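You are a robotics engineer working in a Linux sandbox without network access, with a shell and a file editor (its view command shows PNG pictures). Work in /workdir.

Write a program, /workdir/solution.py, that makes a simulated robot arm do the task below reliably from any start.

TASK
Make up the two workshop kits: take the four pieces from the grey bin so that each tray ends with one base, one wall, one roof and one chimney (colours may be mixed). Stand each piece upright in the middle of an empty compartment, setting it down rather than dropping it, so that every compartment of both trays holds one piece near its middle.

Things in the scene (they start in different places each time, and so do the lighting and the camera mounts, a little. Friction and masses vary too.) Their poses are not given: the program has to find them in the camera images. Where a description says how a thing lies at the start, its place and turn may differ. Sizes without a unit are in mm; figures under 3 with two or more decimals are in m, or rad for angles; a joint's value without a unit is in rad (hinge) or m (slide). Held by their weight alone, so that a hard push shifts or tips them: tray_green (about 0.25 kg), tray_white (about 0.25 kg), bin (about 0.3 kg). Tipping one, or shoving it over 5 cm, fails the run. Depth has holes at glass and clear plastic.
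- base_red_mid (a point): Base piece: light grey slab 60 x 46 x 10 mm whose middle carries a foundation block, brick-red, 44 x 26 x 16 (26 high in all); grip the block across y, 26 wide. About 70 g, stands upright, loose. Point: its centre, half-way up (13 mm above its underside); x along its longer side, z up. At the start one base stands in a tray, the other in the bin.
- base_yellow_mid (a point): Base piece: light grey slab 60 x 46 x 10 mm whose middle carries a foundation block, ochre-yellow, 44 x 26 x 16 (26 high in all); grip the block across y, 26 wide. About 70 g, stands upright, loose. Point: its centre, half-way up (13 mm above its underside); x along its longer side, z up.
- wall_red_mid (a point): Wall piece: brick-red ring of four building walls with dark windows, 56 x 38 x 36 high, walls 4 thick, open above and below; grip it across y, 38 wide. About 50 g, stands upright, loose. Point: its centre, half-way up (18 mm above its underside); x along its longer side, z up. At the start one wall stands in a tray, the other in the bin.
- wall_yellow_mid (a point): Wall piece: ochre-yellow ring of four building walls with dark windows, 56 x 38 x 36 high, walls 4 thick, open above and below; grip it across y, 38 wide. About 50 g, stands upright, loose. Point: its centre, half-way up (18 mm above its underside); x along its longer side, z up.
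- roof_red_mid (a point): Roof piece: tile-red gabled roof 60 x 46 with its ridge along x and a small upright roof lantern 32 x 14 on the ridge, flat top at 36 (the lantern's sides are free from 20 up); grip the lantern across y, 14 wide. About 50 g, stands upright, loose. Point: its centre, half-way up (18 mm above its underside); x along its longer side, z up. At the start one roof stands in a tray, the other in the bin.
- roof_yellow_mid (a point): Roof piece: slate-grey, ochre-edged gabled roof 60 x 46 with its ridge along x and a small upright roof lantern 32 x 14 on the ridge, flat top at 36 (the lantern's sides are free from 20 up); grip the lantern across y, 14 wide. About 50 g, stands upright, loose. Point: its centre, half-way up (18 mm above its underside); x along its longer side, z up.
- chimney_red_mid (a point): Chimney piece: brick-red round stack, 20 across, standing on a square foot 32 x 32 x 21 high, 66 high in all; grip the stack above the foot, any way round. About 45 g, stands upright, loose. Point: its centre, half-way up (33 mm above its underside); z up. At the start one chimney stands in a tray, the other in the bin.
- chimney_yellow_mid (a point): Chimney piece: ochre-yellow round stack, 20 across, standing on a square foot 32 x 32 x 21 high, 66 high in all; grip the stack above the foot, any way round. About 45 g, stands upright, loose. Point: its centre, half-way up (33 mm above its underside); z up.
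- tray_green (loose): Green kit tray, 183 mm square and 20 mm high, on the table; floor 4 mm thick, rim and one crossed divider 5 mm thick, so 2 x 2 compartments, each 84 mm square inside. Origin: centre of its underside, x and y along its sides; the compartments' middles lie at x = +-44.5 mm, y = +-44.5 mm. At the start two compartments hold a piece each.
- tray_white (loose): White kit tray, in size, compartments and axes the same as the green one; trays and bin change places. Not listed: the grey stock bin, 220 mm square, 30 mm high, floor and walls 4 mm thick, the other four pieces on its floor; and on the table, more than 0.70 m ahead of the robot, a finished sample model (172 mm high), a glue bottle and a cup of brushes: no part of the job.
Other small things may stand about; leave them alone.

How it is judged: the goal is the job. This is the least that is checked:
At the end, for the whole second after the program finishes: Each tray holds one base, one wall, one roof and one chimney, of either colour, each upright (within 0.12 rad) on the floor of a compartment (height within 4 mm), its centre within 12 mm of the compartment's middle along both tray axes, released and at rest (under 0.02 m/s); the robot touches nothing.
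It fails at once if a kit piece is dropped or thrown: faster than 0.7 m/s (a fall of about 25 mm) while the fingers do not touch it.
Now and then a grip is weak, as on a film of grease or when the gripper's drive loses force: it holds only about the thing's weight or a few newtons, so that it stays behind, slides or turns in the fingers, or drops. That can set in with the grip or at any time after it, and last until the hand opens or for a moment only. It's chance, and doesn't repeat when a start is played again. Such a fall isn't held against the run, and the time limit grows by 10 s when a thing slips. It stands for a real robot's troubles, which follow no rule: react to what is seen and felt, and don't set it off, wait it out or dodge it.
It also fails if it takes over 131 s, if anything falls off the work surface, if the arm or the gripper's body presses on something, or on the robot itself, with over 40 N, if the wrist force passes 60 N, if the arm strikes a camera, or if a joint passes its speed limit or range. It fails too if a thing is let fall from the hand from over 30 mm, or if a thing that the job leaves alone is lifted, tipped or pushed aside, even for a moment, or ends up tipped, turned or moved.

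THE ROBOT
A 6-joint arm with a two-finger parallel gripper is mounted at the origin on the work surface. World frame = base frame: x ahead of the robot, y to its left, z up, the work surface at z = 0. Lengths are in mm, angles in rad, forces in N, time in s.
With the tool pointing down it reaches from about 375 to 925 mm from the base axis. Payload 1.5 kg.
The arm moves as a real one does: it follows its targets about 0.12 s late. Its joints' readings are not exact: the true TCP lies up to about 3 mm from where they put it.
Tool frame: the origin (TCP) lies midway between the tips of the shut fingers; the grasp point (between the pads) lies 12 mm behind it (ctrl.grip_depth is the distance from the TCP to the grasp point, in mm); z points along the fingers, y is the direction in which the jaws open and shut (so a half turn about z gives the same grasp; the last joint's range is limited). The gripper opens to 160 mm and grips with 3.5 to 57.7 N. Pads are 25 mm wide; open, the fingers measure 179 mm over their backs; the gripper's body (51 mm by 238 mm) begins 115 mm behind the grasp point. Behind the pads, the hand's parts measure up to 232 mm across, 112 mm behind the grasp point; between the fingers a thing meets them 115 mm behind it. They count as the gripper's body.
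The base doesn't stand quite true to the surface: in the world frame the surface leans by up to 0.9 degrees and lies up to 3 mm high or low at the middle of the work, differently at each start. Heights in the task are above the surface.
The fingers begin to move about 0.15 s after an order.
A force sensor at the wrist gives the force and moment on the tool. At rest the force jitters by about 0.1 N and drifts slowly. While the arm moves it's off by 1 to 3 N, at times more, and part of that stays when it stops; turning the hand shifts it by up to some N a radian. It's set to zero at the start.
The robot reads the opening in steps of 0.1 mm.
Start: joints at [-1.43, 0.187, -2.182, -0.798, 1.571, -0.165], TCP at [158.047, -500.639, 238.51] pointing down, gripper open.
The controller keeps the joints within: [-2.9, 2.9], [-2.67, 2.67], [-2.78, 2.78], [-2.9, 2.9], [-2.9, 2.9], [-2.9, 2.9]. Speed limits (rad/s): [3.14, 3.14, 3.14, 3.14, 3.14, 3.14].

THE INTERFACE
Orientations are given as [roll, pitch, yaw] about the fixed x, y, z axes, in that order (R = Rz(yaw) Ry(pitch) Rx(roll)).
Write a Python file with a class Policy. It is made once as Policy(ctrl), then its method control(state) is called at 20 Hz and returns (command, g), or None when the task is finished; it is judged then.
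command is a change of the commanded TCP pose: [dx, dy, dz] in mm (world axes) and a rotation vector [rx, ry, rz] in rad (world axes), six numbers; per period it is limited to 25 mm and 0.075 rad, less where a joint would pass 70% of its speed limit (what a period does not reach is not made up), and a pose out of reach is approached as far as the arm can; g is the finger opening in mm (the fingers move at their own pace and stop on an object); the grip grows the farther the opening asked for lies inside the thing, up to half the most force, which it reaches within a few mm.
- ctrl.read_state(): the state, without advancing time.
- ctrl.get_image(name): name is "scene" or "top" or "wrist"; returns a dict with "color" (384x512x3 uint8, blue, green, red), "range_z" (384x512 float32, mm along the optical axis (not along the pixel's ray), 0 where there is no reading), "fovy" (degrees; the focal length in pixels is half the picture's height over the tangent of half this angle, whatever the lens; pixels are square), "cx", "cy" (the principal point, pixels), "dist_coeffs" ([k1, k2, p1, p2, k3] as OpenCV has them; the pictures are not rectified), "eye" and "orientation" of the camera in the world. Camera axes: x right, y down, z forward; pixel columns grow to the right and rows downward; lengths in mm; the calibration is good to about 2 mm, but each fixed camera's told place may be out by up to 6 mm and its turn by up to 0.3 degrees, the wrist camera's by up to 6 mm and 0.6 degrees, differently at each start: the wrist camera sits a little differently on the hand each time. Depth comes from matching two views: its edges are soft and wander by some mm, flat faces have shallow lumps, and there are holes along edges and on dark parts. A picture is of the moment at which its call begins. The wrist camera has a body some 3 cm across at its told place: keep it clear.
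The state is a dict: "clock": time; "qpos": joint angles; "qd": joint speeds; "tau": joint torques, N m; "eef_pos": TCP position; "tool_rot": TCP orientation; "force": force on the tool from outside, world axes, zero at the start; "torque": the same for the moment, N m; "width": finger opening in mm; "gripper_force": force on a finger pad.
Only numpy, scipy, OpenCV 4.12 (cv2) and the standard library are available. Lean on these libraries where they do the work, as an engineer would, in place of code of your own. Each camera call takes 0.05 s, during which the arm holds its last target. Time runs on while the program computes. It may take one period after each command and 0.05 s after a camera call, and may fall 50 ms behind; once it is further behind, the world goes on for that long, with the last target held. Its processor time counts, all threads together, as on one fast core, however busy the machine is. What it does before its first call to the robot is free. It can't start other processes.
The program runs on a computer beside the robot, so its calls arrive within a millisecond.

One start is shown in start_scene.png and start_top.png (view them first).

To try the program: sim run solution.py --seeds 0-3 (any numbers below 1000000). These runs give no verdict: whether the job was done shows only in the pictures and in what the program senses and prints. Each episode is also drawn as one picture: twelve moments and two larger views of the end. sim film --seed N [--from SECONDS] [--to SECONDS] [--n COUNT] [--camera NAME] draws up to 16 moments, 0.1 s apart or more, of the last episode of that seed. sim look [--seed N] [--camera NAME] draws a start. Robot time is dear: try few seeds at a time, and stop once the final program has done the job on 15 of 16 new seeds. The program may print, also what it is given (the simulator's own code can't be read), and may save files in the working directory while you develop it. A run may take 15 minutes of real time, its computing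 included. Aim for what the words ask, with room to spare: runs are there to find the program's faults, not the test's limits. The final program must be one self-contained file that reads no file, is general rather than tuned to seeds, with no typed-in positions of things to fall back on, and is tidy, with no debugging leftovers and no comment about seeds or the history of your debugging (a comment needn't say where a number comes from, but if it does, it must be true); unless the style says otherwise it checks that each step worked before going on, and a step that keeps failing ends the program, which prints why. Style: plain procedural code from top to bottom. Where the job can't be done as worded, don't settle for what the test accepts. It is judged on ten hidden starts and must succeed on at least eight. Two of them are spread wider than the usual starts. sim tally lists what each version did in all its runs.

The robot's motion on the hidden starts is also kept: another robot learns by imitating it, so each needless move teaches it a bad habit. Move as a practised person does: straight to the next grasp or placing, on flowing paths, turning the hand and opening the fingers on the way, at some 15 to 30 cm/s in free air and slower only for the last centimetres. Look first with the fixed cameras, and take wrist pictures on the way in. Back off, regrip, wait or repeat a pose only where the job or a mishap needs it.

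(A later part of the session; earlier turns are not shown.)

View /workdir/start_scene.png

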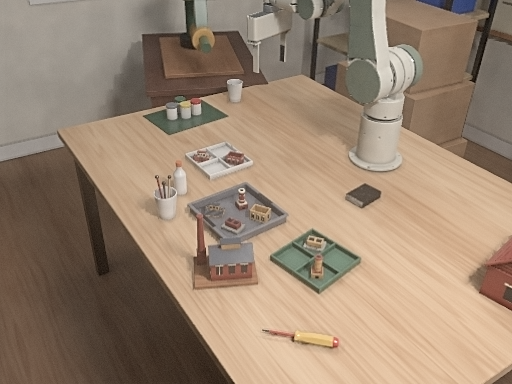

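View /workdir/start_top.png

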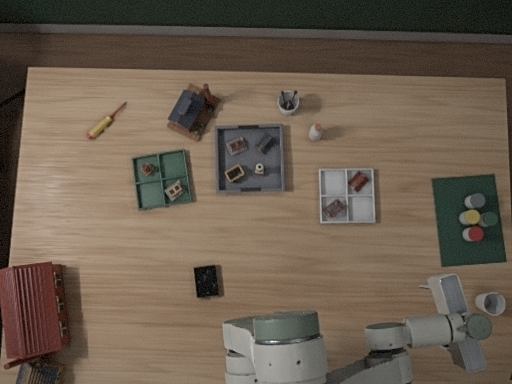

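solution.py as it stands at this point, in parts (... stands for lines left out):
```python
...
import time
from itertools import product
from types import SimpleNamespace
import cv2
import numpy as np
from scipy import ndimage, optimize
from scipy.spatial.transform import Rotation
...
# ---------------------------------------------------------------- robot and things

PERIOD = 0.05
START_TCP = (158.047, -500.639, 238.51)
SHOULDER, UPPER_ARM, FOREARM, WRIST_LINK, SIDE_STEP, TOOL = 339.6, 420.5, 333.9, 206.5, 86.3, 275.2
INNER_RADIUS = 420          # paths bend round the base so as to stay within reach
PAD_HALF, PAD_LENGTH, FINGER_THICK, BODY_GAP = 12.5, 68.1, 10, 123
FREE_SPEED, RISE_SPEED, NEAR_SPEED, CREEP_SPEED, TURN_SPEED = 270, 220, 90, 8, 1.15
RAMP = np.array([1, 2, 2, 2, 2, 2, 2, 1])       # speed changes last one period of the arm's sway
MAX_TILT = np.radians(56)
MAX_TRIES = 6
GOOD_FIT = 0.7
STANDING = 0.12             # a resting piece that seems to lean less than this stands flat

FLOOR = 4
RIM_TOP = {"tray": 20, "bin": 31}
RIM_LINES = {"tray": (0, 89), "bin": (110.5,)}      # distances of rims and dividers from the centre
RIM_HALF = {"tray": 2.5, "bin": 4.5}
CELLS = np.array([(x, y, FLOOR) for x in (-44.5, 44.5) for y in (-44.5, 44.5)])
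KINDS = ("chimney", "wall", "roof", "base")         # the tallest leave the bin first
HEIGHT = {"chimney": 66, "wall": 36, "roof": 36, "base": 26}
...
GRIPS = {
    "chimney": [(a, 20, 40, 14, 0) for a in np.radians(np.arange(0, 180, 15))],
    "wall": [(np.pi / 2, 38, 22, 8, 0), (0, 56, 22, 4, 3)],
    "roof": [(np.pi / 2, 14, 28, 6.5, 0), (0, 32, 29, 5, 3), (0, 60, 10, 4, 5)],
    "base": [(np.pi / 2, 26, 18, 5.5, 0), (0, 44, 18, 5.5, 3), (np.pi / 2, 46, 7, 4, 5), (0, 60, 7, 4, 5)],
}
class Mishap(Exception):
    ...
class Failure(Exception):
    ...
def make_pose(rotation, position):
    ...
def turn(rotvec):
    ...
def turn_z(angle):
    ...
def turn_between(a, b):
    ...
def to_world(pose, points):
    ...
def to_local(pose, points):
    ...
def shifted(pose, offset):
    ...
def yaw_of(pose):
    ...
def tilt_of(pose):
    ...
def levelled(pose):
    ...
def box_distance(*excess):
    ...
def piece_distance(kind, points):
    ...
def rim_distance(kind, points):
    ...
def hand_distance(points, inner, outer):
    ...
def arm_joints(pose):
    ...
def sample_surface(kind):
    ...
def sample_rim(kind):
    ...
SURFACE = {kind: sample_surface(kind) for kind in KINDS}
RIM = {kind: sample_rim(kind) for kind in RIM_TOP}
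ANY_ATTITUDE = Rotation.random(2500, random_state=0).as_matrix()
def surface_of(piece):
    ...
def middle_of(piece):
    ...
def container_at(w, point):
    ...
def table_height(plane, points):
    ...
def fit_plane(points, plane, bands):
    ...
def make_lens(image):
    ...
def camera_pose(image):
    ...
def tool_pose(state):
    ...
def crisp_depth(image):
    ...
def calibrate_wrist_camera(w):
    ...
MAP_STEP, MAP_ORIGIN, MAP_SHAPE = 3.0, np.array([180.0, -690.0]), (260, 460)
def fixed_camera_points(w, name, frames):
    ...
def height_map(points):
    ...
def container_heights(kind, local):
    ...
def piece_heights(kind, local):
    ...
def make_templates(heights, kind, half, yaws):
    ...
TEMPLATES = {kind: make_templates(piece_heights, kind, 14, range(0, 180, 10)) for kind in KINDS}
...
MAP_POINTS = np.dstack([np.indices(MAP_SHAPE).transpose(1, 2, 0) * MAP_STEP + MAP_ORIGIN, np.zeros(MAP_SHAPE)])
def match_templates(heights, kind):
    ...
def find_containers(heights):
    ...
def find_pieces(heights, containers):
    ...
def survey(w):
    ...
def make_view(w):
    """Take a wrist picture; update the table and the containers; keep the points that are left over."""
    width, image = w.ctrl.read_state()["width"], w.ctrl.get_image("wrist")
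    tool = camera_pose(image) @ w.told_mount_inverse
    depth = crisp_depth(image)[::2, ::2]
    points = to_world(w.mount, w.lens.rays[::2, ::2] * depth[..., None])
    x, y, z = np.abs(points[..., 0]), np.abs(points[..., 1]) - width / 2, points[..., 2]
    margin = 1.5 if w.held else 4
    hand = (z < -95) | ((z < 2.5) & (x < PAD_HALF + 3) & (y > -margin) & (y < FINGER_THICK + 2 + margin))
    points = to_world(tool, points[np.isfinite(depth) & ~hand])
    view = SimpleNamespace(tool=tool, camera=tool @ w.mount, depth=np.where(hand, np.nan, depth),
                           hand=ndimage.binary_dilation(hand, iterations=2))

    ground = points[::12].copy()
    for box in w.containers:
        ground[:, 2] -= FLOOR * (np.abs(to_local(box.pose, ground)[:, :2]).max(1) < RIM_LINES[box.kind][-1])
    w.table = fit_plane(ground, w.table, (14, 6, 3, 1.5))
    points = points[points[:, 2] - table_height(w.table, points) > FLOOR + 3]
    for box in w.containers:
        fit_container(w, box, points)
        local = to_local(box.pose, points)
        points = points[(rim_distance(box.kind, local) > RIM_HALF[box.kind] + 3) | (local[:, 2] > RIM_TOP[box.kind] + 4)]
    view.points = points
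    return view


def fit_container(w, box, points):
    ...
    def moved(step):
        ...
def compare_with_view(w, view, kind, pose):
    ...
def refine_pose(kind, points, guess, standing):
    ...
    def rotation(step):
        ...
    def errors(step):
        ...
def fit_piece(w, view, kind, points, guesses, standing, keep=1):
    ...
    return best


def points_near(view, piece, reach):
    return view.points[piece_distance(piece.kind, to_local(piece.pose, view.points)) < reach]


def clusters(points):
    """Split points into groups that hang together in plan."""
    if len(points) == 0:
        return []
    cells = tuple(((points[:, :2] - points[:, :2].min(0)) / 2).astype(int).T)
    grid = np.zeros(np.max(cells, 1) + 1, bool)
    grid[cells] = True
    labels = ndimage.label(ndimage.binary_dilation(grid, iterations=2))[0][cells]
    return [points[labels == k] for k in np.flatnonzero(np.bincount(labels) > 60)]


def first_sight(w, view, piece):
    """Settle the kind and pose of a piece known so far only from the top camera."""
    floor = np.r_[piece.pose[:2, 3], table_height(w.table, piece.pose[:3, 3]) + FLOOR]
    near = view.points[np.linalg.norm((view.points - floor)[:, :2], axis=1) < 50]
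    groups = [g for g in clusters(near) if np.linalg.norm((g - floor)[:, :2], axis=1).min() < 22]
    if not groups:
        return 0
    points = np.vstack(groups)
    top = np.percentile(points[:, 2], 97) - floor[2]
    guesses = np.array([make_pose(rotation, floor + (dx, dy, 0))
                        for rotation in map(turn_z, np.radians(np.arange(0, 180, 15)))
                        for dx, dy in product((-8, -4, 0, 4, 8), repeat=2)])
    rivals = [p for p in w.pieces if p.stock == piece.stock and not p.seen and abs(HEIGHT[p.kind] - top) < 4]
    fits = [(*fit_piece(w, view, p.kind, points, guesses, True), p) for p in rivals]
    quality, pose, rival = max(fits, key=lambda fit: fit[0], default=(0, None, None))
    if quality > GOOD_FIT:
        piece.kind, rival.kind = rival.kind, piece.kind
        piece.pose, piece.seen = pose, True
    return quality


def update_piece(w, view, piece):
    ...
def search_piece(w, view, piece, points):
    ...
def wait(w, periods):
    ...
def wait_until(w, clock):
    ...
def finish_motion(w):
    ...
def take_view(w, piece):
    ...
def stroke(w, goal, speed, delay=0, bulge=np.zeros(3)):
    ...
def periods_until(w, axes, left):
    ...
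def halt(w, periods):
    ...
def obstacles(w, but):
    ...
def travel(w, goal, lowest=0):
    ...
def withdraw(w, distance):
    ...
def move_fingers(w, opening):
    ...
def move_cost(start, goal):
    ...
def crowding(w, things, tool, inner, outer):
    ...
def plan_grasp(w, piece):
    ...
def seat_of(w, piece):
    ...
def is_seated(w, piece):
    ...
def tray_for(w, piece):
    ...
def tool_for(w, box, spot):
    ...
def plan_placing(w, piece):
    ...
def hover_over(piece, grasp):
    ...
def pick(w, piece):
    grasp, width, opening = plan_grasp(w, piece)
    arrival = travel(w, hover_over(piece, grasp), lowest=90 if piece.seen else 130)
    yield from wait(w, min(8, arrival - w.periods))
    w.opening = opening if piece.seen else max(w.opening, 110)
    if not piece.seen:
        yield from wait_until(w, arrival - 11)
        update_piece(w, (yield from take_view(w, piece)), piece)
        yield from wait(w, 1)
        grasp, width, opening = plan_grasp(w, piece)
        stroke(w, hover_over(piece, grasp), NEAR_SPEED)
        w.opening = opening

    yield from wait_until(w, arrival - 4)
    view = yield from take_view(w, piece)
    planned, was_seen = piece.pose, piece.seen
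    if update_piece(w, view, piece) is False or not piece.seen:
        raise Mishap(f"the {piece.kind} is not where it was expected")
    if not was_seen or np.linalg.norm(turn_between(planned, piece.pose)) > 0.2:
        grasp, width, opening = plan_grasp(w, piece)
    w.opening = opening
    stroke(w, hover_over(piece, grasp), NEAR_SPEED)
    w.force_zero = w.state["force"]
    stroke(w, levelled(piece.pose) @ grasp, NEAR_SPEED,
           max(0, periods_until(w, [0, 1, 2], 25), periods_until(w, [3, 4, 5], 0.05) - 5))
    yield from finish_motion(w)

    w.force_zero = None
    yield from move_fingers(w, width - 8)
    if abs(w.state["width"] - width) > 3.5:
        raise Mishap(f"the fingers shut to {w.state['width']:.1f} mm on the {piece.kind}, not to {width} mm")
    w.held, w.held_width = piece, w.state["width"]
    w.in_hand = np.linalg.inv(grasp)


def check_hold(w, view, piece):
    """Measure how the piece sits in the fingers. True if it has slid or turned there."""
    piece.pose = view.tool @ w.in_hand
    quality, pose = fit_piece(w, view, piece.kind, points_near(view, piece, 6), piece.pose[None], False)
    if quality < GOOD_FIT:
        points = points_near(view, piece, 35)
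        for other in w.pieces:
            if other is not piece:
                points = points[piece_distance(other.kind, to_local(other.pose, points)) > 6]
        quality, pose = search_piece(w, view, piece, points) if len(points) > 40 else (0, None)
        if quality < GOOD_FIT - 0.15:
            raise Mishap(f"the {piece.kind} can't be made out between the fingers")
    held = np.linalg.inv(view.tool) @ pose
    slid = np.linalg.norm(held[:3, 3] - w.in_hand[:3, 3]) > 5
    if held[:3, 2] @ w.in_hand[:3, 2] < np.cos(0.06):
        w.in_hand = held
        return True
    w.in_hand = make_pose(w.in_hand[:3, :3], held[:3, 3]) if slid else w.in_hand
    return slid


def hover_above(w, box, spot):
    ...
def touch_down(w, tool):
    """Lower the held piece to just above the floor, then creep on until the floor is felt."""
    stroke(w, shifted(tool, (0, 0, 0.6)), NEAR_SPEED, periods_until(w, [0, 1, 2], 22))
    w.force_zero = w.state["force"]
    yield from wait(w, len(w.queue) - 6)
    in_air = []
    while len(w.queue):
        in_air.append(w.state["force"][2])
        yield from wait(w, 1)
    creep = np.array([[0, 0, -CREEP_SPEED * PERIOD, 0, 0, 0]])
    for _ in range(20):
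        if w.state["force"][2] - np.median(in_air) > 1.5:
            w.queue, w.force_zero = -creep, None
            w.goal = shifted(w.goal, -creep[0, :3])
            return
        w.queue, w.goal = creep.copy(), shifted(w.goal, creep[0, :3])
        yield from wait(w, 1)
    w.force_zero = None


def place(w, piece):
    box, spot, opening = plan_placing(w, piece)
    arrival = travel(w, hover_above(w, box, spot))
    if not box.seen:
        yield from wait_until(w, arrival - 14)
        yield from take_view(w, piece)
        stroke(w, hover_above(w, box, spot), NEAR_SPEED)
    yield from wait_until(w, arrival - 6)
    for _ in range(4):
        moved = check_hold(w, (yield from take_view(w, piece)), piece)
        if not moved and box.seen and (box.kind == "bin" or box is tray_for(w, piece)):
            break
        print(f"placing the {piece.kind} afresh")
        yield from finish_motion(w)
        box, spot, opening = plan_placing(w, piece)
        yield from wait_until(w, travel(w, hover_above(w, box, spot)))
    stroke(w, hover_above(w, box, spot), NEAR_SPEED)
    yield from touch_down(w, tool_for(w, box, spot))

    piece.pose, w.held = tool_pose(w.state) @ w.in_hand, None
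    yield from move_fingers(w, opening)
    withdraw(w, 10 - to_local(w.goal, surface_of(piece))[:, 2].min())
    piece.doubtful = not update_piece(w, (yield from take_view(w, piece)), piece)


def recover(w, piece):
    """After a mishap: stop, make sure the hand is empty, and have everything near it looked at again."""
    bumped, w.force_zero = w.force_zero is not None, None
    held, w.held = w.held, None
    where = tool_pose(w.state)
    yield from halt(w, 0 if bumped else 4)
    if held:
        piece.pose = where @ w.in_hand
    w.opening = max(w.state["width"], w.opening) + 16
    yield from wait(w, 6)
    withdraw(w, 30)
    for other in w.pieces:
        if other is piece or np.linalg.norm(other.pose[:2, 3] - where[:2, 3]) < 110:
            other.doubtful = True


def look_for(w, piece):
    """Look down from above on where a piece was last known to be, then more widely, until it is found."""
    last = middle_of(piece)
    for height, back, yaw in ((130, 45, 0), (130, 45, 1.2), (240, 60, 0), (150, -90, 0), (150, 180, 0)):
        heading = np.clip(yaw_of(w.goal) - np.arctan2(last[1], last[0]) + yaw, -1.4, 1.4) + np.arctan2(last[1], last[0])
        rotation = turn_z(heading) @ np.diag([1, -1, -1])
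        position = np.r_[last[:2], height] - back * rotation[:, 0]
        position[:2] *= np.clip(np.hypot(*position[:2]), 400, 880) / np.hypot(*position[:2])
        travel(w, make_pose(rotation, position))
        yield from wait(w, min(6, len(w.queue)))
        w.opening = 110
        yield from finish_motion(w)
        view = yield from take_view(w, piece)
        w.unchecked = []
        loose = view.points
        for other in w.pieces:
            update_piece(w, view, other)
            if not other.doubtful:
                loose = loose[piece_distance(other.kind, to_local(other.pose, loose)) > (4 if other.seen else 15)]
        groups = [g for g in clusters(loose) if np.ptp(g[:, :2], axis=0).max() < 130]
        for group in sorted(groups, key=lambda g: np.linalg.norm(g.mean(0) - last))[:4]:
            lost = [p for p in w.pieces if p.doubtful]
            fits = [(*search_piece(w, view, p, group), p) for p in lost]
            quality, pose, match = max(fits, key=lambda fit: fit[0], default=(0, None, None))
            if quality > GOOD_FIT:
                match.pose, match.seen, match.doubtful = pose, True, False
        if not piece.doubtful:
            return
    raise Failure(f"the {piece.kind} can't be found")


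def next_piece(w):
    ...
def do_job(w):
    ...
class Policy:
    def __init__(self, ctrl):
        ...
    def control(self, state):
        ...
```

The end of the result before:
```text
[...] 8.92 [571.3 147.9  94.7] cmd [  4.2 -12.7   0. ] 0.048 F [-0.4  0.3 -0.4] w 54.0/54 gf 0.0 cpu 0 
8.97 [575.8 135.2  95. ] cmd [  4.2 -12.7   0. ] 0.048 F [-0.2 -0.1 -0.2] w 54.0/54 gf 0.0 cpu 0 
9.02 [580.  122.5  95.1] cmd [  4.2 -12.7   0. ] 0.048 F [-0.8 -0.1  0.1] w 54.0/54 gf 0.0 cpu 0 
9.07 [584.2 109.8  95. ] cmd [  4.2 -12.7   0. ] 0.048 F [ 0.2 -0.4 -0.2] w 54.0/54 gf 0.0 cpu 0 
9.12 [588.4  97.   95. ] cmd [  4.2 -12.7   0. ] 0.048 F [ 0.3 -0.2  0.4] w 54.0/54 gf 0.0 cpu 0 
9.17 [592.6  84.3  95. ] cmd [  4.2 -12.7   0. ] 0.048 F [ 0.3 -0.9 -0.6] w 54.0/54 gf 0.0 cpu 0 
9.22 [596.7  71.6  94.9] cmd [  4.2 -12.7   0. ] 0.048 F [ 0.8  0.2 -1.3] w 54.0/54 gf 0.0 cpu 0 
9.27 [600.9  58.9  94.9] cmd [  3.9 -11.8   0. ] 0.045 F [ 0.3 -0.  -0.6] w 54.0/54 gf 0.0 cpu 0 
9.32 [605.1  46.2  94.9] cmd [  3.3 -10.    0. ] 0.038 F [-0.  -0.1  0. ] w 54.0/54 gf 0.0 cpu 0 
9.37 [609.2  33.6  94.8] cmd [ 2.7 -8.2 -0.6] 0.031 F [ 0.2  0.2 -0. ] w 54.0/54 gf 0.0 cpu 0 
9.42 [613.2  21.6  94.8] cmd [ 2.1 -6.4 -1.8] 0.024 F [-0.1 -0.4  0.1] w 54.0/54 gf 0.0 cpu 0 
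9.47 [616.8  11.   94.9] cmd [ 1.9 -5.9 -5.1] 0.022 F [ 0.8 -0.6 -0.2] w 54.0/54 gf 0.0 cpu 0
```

```bash
cd /workdir; head -9 ed1.py > edh.py; cat edh.py - > ed2.py <<'E'
rep('''    if not box.seen:
        yield from wait_until(w, arrival - 14)
        yield from take_view(w, piece)
        stroke(w, hover_above(w, box, spot), NEAR_SPEED)
''','')
rep("periods_until(w, [0, 1, 2], 22))","approach_delay(w))")
rep('''NEAR_SPEED,
           max(0, periods_until(w, [0, 1, 2], 25), periods_until(w, [3, 4, 5], 0.05) - 5))''','NEAR_SPEED, approach_delay(w))')
rep('''def halt(''','''def approach_delay(w):
    """When the last, straight approach may begin, so as to be lined up by the time it gets close."""
    return max(periods_until(w, [0, 1, 2], 22), periods_until(w, [0, 1], 3) - 3, periods_until(w, [3, 4, 5], 0.05) - 4)


def halt(''')
rep('''    w.opening = opening if piece.seen else max(w.opening, 110)
''','''    if any(not p.seen and np.linalg.norm(p.pose[:2, 3] - w.state["eef_pos"][:2]) < 150 for p in w.pieces):
        yield from take_view(w, piece)
    w.opening = opening if piece.seen else max(w.opening, 110)
''')
rep('''    groups = [g for g in clusters(near) if''','''    near = without(near, [p for p in w.pieces if p.seen])
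    groups = [g for g in clusters(near) if''')
rep('''def clusters(''','''def without(points, pieces):
    for piece in pieces:
        points = points[piece_distance(piece.kind, to_local(piece.pose, points)) > (5 if piece.seen else 12)]
    return points


def clusters(''')
rep('''        points = points_near(view, piece, 35)
        for other in w.pieces:
            if other is not piece:
                points = points[piece_distance(other.kind, to_local(other.pose, points)) > 6]
''','''        points = without(points_near(view, piece, 35), [p for p in w.pieces if p is not piece])
''')
rep('''        loose = view.points
        for other in w.pieces:
            update_piece(w, view, other)
            if not other.doubtful:
                loose = loose[piece_distance(other.kind, to_local(other.pose, loose)) > (4 if other.seen else 15)]
''','''        for other in w.pieces:
            update_piece(w, view, other)
        loose = without(view.points, [p for p in w.pieces if not p.doubtful])
''')
rep("    piece.pose = view.tool @ w.in_hand\n","")
rep("    view.points = points\n","    view.points = points\n    if w.held:\n        w.held.pose = tool @ w.in_hand\n")
open('solution.py','w').write(s)
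E
python3 ed2.py; cat solution.py dbg_tail.py > dbg.py; sim run dbg.py --seeds 3-8
```

```text
seed 3: ran (10.45 s, 0.35 s of it while the program computed)
  peaks (forces smoothed over 0.04 s; joint_speed as a share of its limit): {'wrist_N': 4.56, 'joint_speed': 0.23}
  printed:
    stopped: there is no safe grip on the base where it lies
    chimney/bin (2, [1.5, -0.2, 0.0]) t0.00; roof/bin None t0.00; base/bin None t0.00; wall/bin? None t0.02
    wall/tray? (1, [0.2, 1.8, -0.0]) t0.00; chimney/tray? (1, [-0.0, 1.2, -0.0]) t0.00; base/tray (2, [18.1, -8.9, 0.0]) t0.00; roof/tray (2, [5.9, -1.1, -0.2]) t0.00
    {'roof': [[5.9, -1.1]], 'base': [[18.1, -8.9]]}
    log 2
seed 4: ran (42.33 s, 0.38 s of it while the program computed)
  peaks (forces smoothed over 0.04 s; joint_speed as a share of its limit): {'wrist_N': 4.75, 'joint_speed': 0.48}
  printed:
    9.6 s: the wall is not where it was expected
    12.6 s: the wall is not where it was expected
    15.6 s: the wall is not where it was expected
    18.6 s: the wall is not where it was expected
    both kits are complete
    chimney/bin (2, [1.4, -1.0, -0.1]) t0.00; base/bin (1, [0.5, 1.7, -0.0]) t0.00; roof/bin (2, [0.5, 1.5, -0.0]) t0.00; wall/bin (1, [-2.5, 1.2, -0.3]) t0.00
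    roof/tray (1, [-1.1, -0.1, -0.2]) t0.00; chimney/tray (1, [0.4, -4.2, -0.0]) t0.00; base/tray (2, [4.6, -1.9, 0.2]) t0.00; wall/tray? (2, [-1.1, -6.2, 0.0]) t0.01
    {'base': [[4.6, -1.9]], 'chimney': [[-0.9, -4.8], [-1.0, -4.8], [1.1, -4.8], [0.7, -4.9], [0.4, -4.2]], 'roof': [[0.6, 1.1], [0.7, 1.0], [-1.1, -0.1]]}
    log 3
seed 5: ran (41.98 s, 0.33 s of it while the program computed)
  peaks (forces smoothed over 0.04 s; joint_speed as a share of its limit): {'wrist_N': 5.57, 'joint_speed': 0.47}
  printed:
    placing the wall afresh
    placing the wall afresh
    placing the wall afresh
    placing the wall afresh
    both kits are complete
    chimney/bin (2, [1.0, -0.3, 0.1]) t0.00; roof/bin (1, [0.7, 0.3, -0.0]) t0.00; base/bin (2, [2.2, 0.5, 0.1]) t0.00; wall/bin (1, [-0.7, 0.8, 0.2]) t0.00
    chimney/tray (1, [-0.9, 1.6, -0.0]) t0.00; base/tray (1, [6.4, 4.2, -0.0]) t0.00; roof/tray? (2, [4.4, -2.3, -0.0]) t0.01; wall/tray (2, [1.4, -0.2, 0.1]) t0.00
    {'wall': [[10.8, 5.6], [10.4, 5.4], [8.9, 6.0], [1.1, 1.0], [1.1, -0.1], [1.2, -0.3], [1.4, -0.2]], 'chimney': [[1.6, 1.1], [1.5, 0.8], [1.6, 1.0], [1.4, 0.8], [1.4, 0.8], [-0.1, 2.7], [-0.5, 1.7], [-0.5, 1.0], [-0.9, 1.6]], 'base': [[4.7, 3.6], [4.7, 5.0], [6.4, 4.2]]}
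    log 5
seed 6: ran (37.76 s, 0.36 s of it while the program computed)
  peaks (forces smoothed over 0.04 s; joint_speed as a share of its limit): {'wrist_N': 6.42, 'joint_speed': 0.4}
  printed:
    19.5 s: the roof slipped out of the fingers
    both kits are complete
    chimney/bin (2, [1.5, -0.0, -0.3]) t0.00; roof/bin (2, [1.6, 1.8, -0.2]) t0.00; base/bin (1, [0.6, 1.9, -0.1]) t0.00; wall/bin (1, [0.6, 1.7, -0.1]) t0.00
    chimney/tray (1, [2.7, -0.5, -0.1]) t0.00; roof/tray (1, [3.0, 3.8, -0.1]) t0.00; wall/tray (2, [4.7, 7.8, -0.1]) t0.00; base/tray (2, [-3.9, 2.4, -0.1]) t0.00
    {'base': [[-3.7, 1.7], [-3.6, 0.8], [-4.2, 1.2], [-4.1, 1.2], [-3.9, 2.4]], 'roof': [[3.0, 3.8], [2.5, 3.2], [2.5, 3.5], [3.5, 4.3], [3.0, 3.8]], 'wall': [[4.9, 7.3], [4.7, 7.8]], 'chimney': [[3.9, -0.8], [2.7, -0.5]]}
    log 4
seed 7: ran (34.15 s, 0.3 s of it while the program computed)
  peaks (forces smoothed over 0.04 s; joint_speed as a share of its limit): {'wrist_N': 4.27, 'joint_speed': 0.21}
  printed:
    both kits are complete
    chimney/bin (2, [2.8, -1.9, -0.1]) t0.00; base/bin (1, [0.3, -0.6, 0.4]) t0.00; roof/bin (1, [1.4, 0.3, -0.2]) t0.00; wall/bin (2, [1.2, -0.9, 0.1]) t0.00
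    wall/tray (1, [1.1, -2.7, 0.6]) t0.00; chimney/tray (1, [0.0, -0.4, -0.5]) t0.00; roof/tray (2, [-5.6, 6.5, -0.1]) t0.00; base/tray (2, [-3.0, 2.0, -0.0]) t0.00
    {'base': [[-4.6, 2.6], [-4.7, 1.6], [-3.2, 1.9], [-3.0, 2.0]], 'roof': [[-5.5, 6.7], [-5.6, 6.5]], 'chimney': [[-0.7, -0.5], [-0.1, -0.4], [0.0, -0.4]], 'wall': [[1.0, -1.7], [1.5, -2.0], [1.1, -2.7]]}
    log 6
seed 8: ran (35.5 s, 0.3 s of it while the program computed)
  peaks (forces smoothed over 0.04 s; joint_speed as a share of its limit): {'wrist_N': 8.93, 'joint_speed': 0.32}
  printed:
    placing the roof afresh
    both kits are complete
    chimney/bin (2, [1.2, 0.1, -0.0]) t0.00; roof/bin (1, [0.7, -0.3, -0.2]) t0.00; base/bin (1, [0.8, 1.4, -0.0]) t0.00; wall/bin (2, [0.6, 1.7, -0.1]) t0.00
    chimney/tray (1, [-2.7, -0.3, -0.3]) t0.00; wall/tray (1, [-2.9, -0.1, -0.2]) t0.00; base/tray (2, [-0.8, 2.1, 0.0]) t0.00; roof/tray (2, [-2.4, 3.9, -0.1]) t0.00
    {'base': [[0.4, 1.3], [0.1, 0.4], [-0.8, 2.1]], 'roof': [[-2.8, 4.0], [-2.4, 3.9]], 'wall': [[-6.0, 3.3], [-4.9, 0.4], [-4.0, -0.1], [-2.9, -0.1]], 'chimney': [[-3.0, -0.6], [-3.1, -1.3], [-2.7, -0.3]]}
    log 7
seed 3 drawn, picture: /workdir/pics/film_23_3.png
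seed 4 drawn, picture: /workdir/pics/film_23_4.png
seed 5 drawn, picture: /workdir/pics/film_23_5.png
seed 6 drawn, picture: /workdir/pics/film_23_6.png
seed 7 drawn, picture: /workdir/pics/film_23_7.png
seed 8 drawn, picture: /workdir/pics/film_23_8.png
6 run
```

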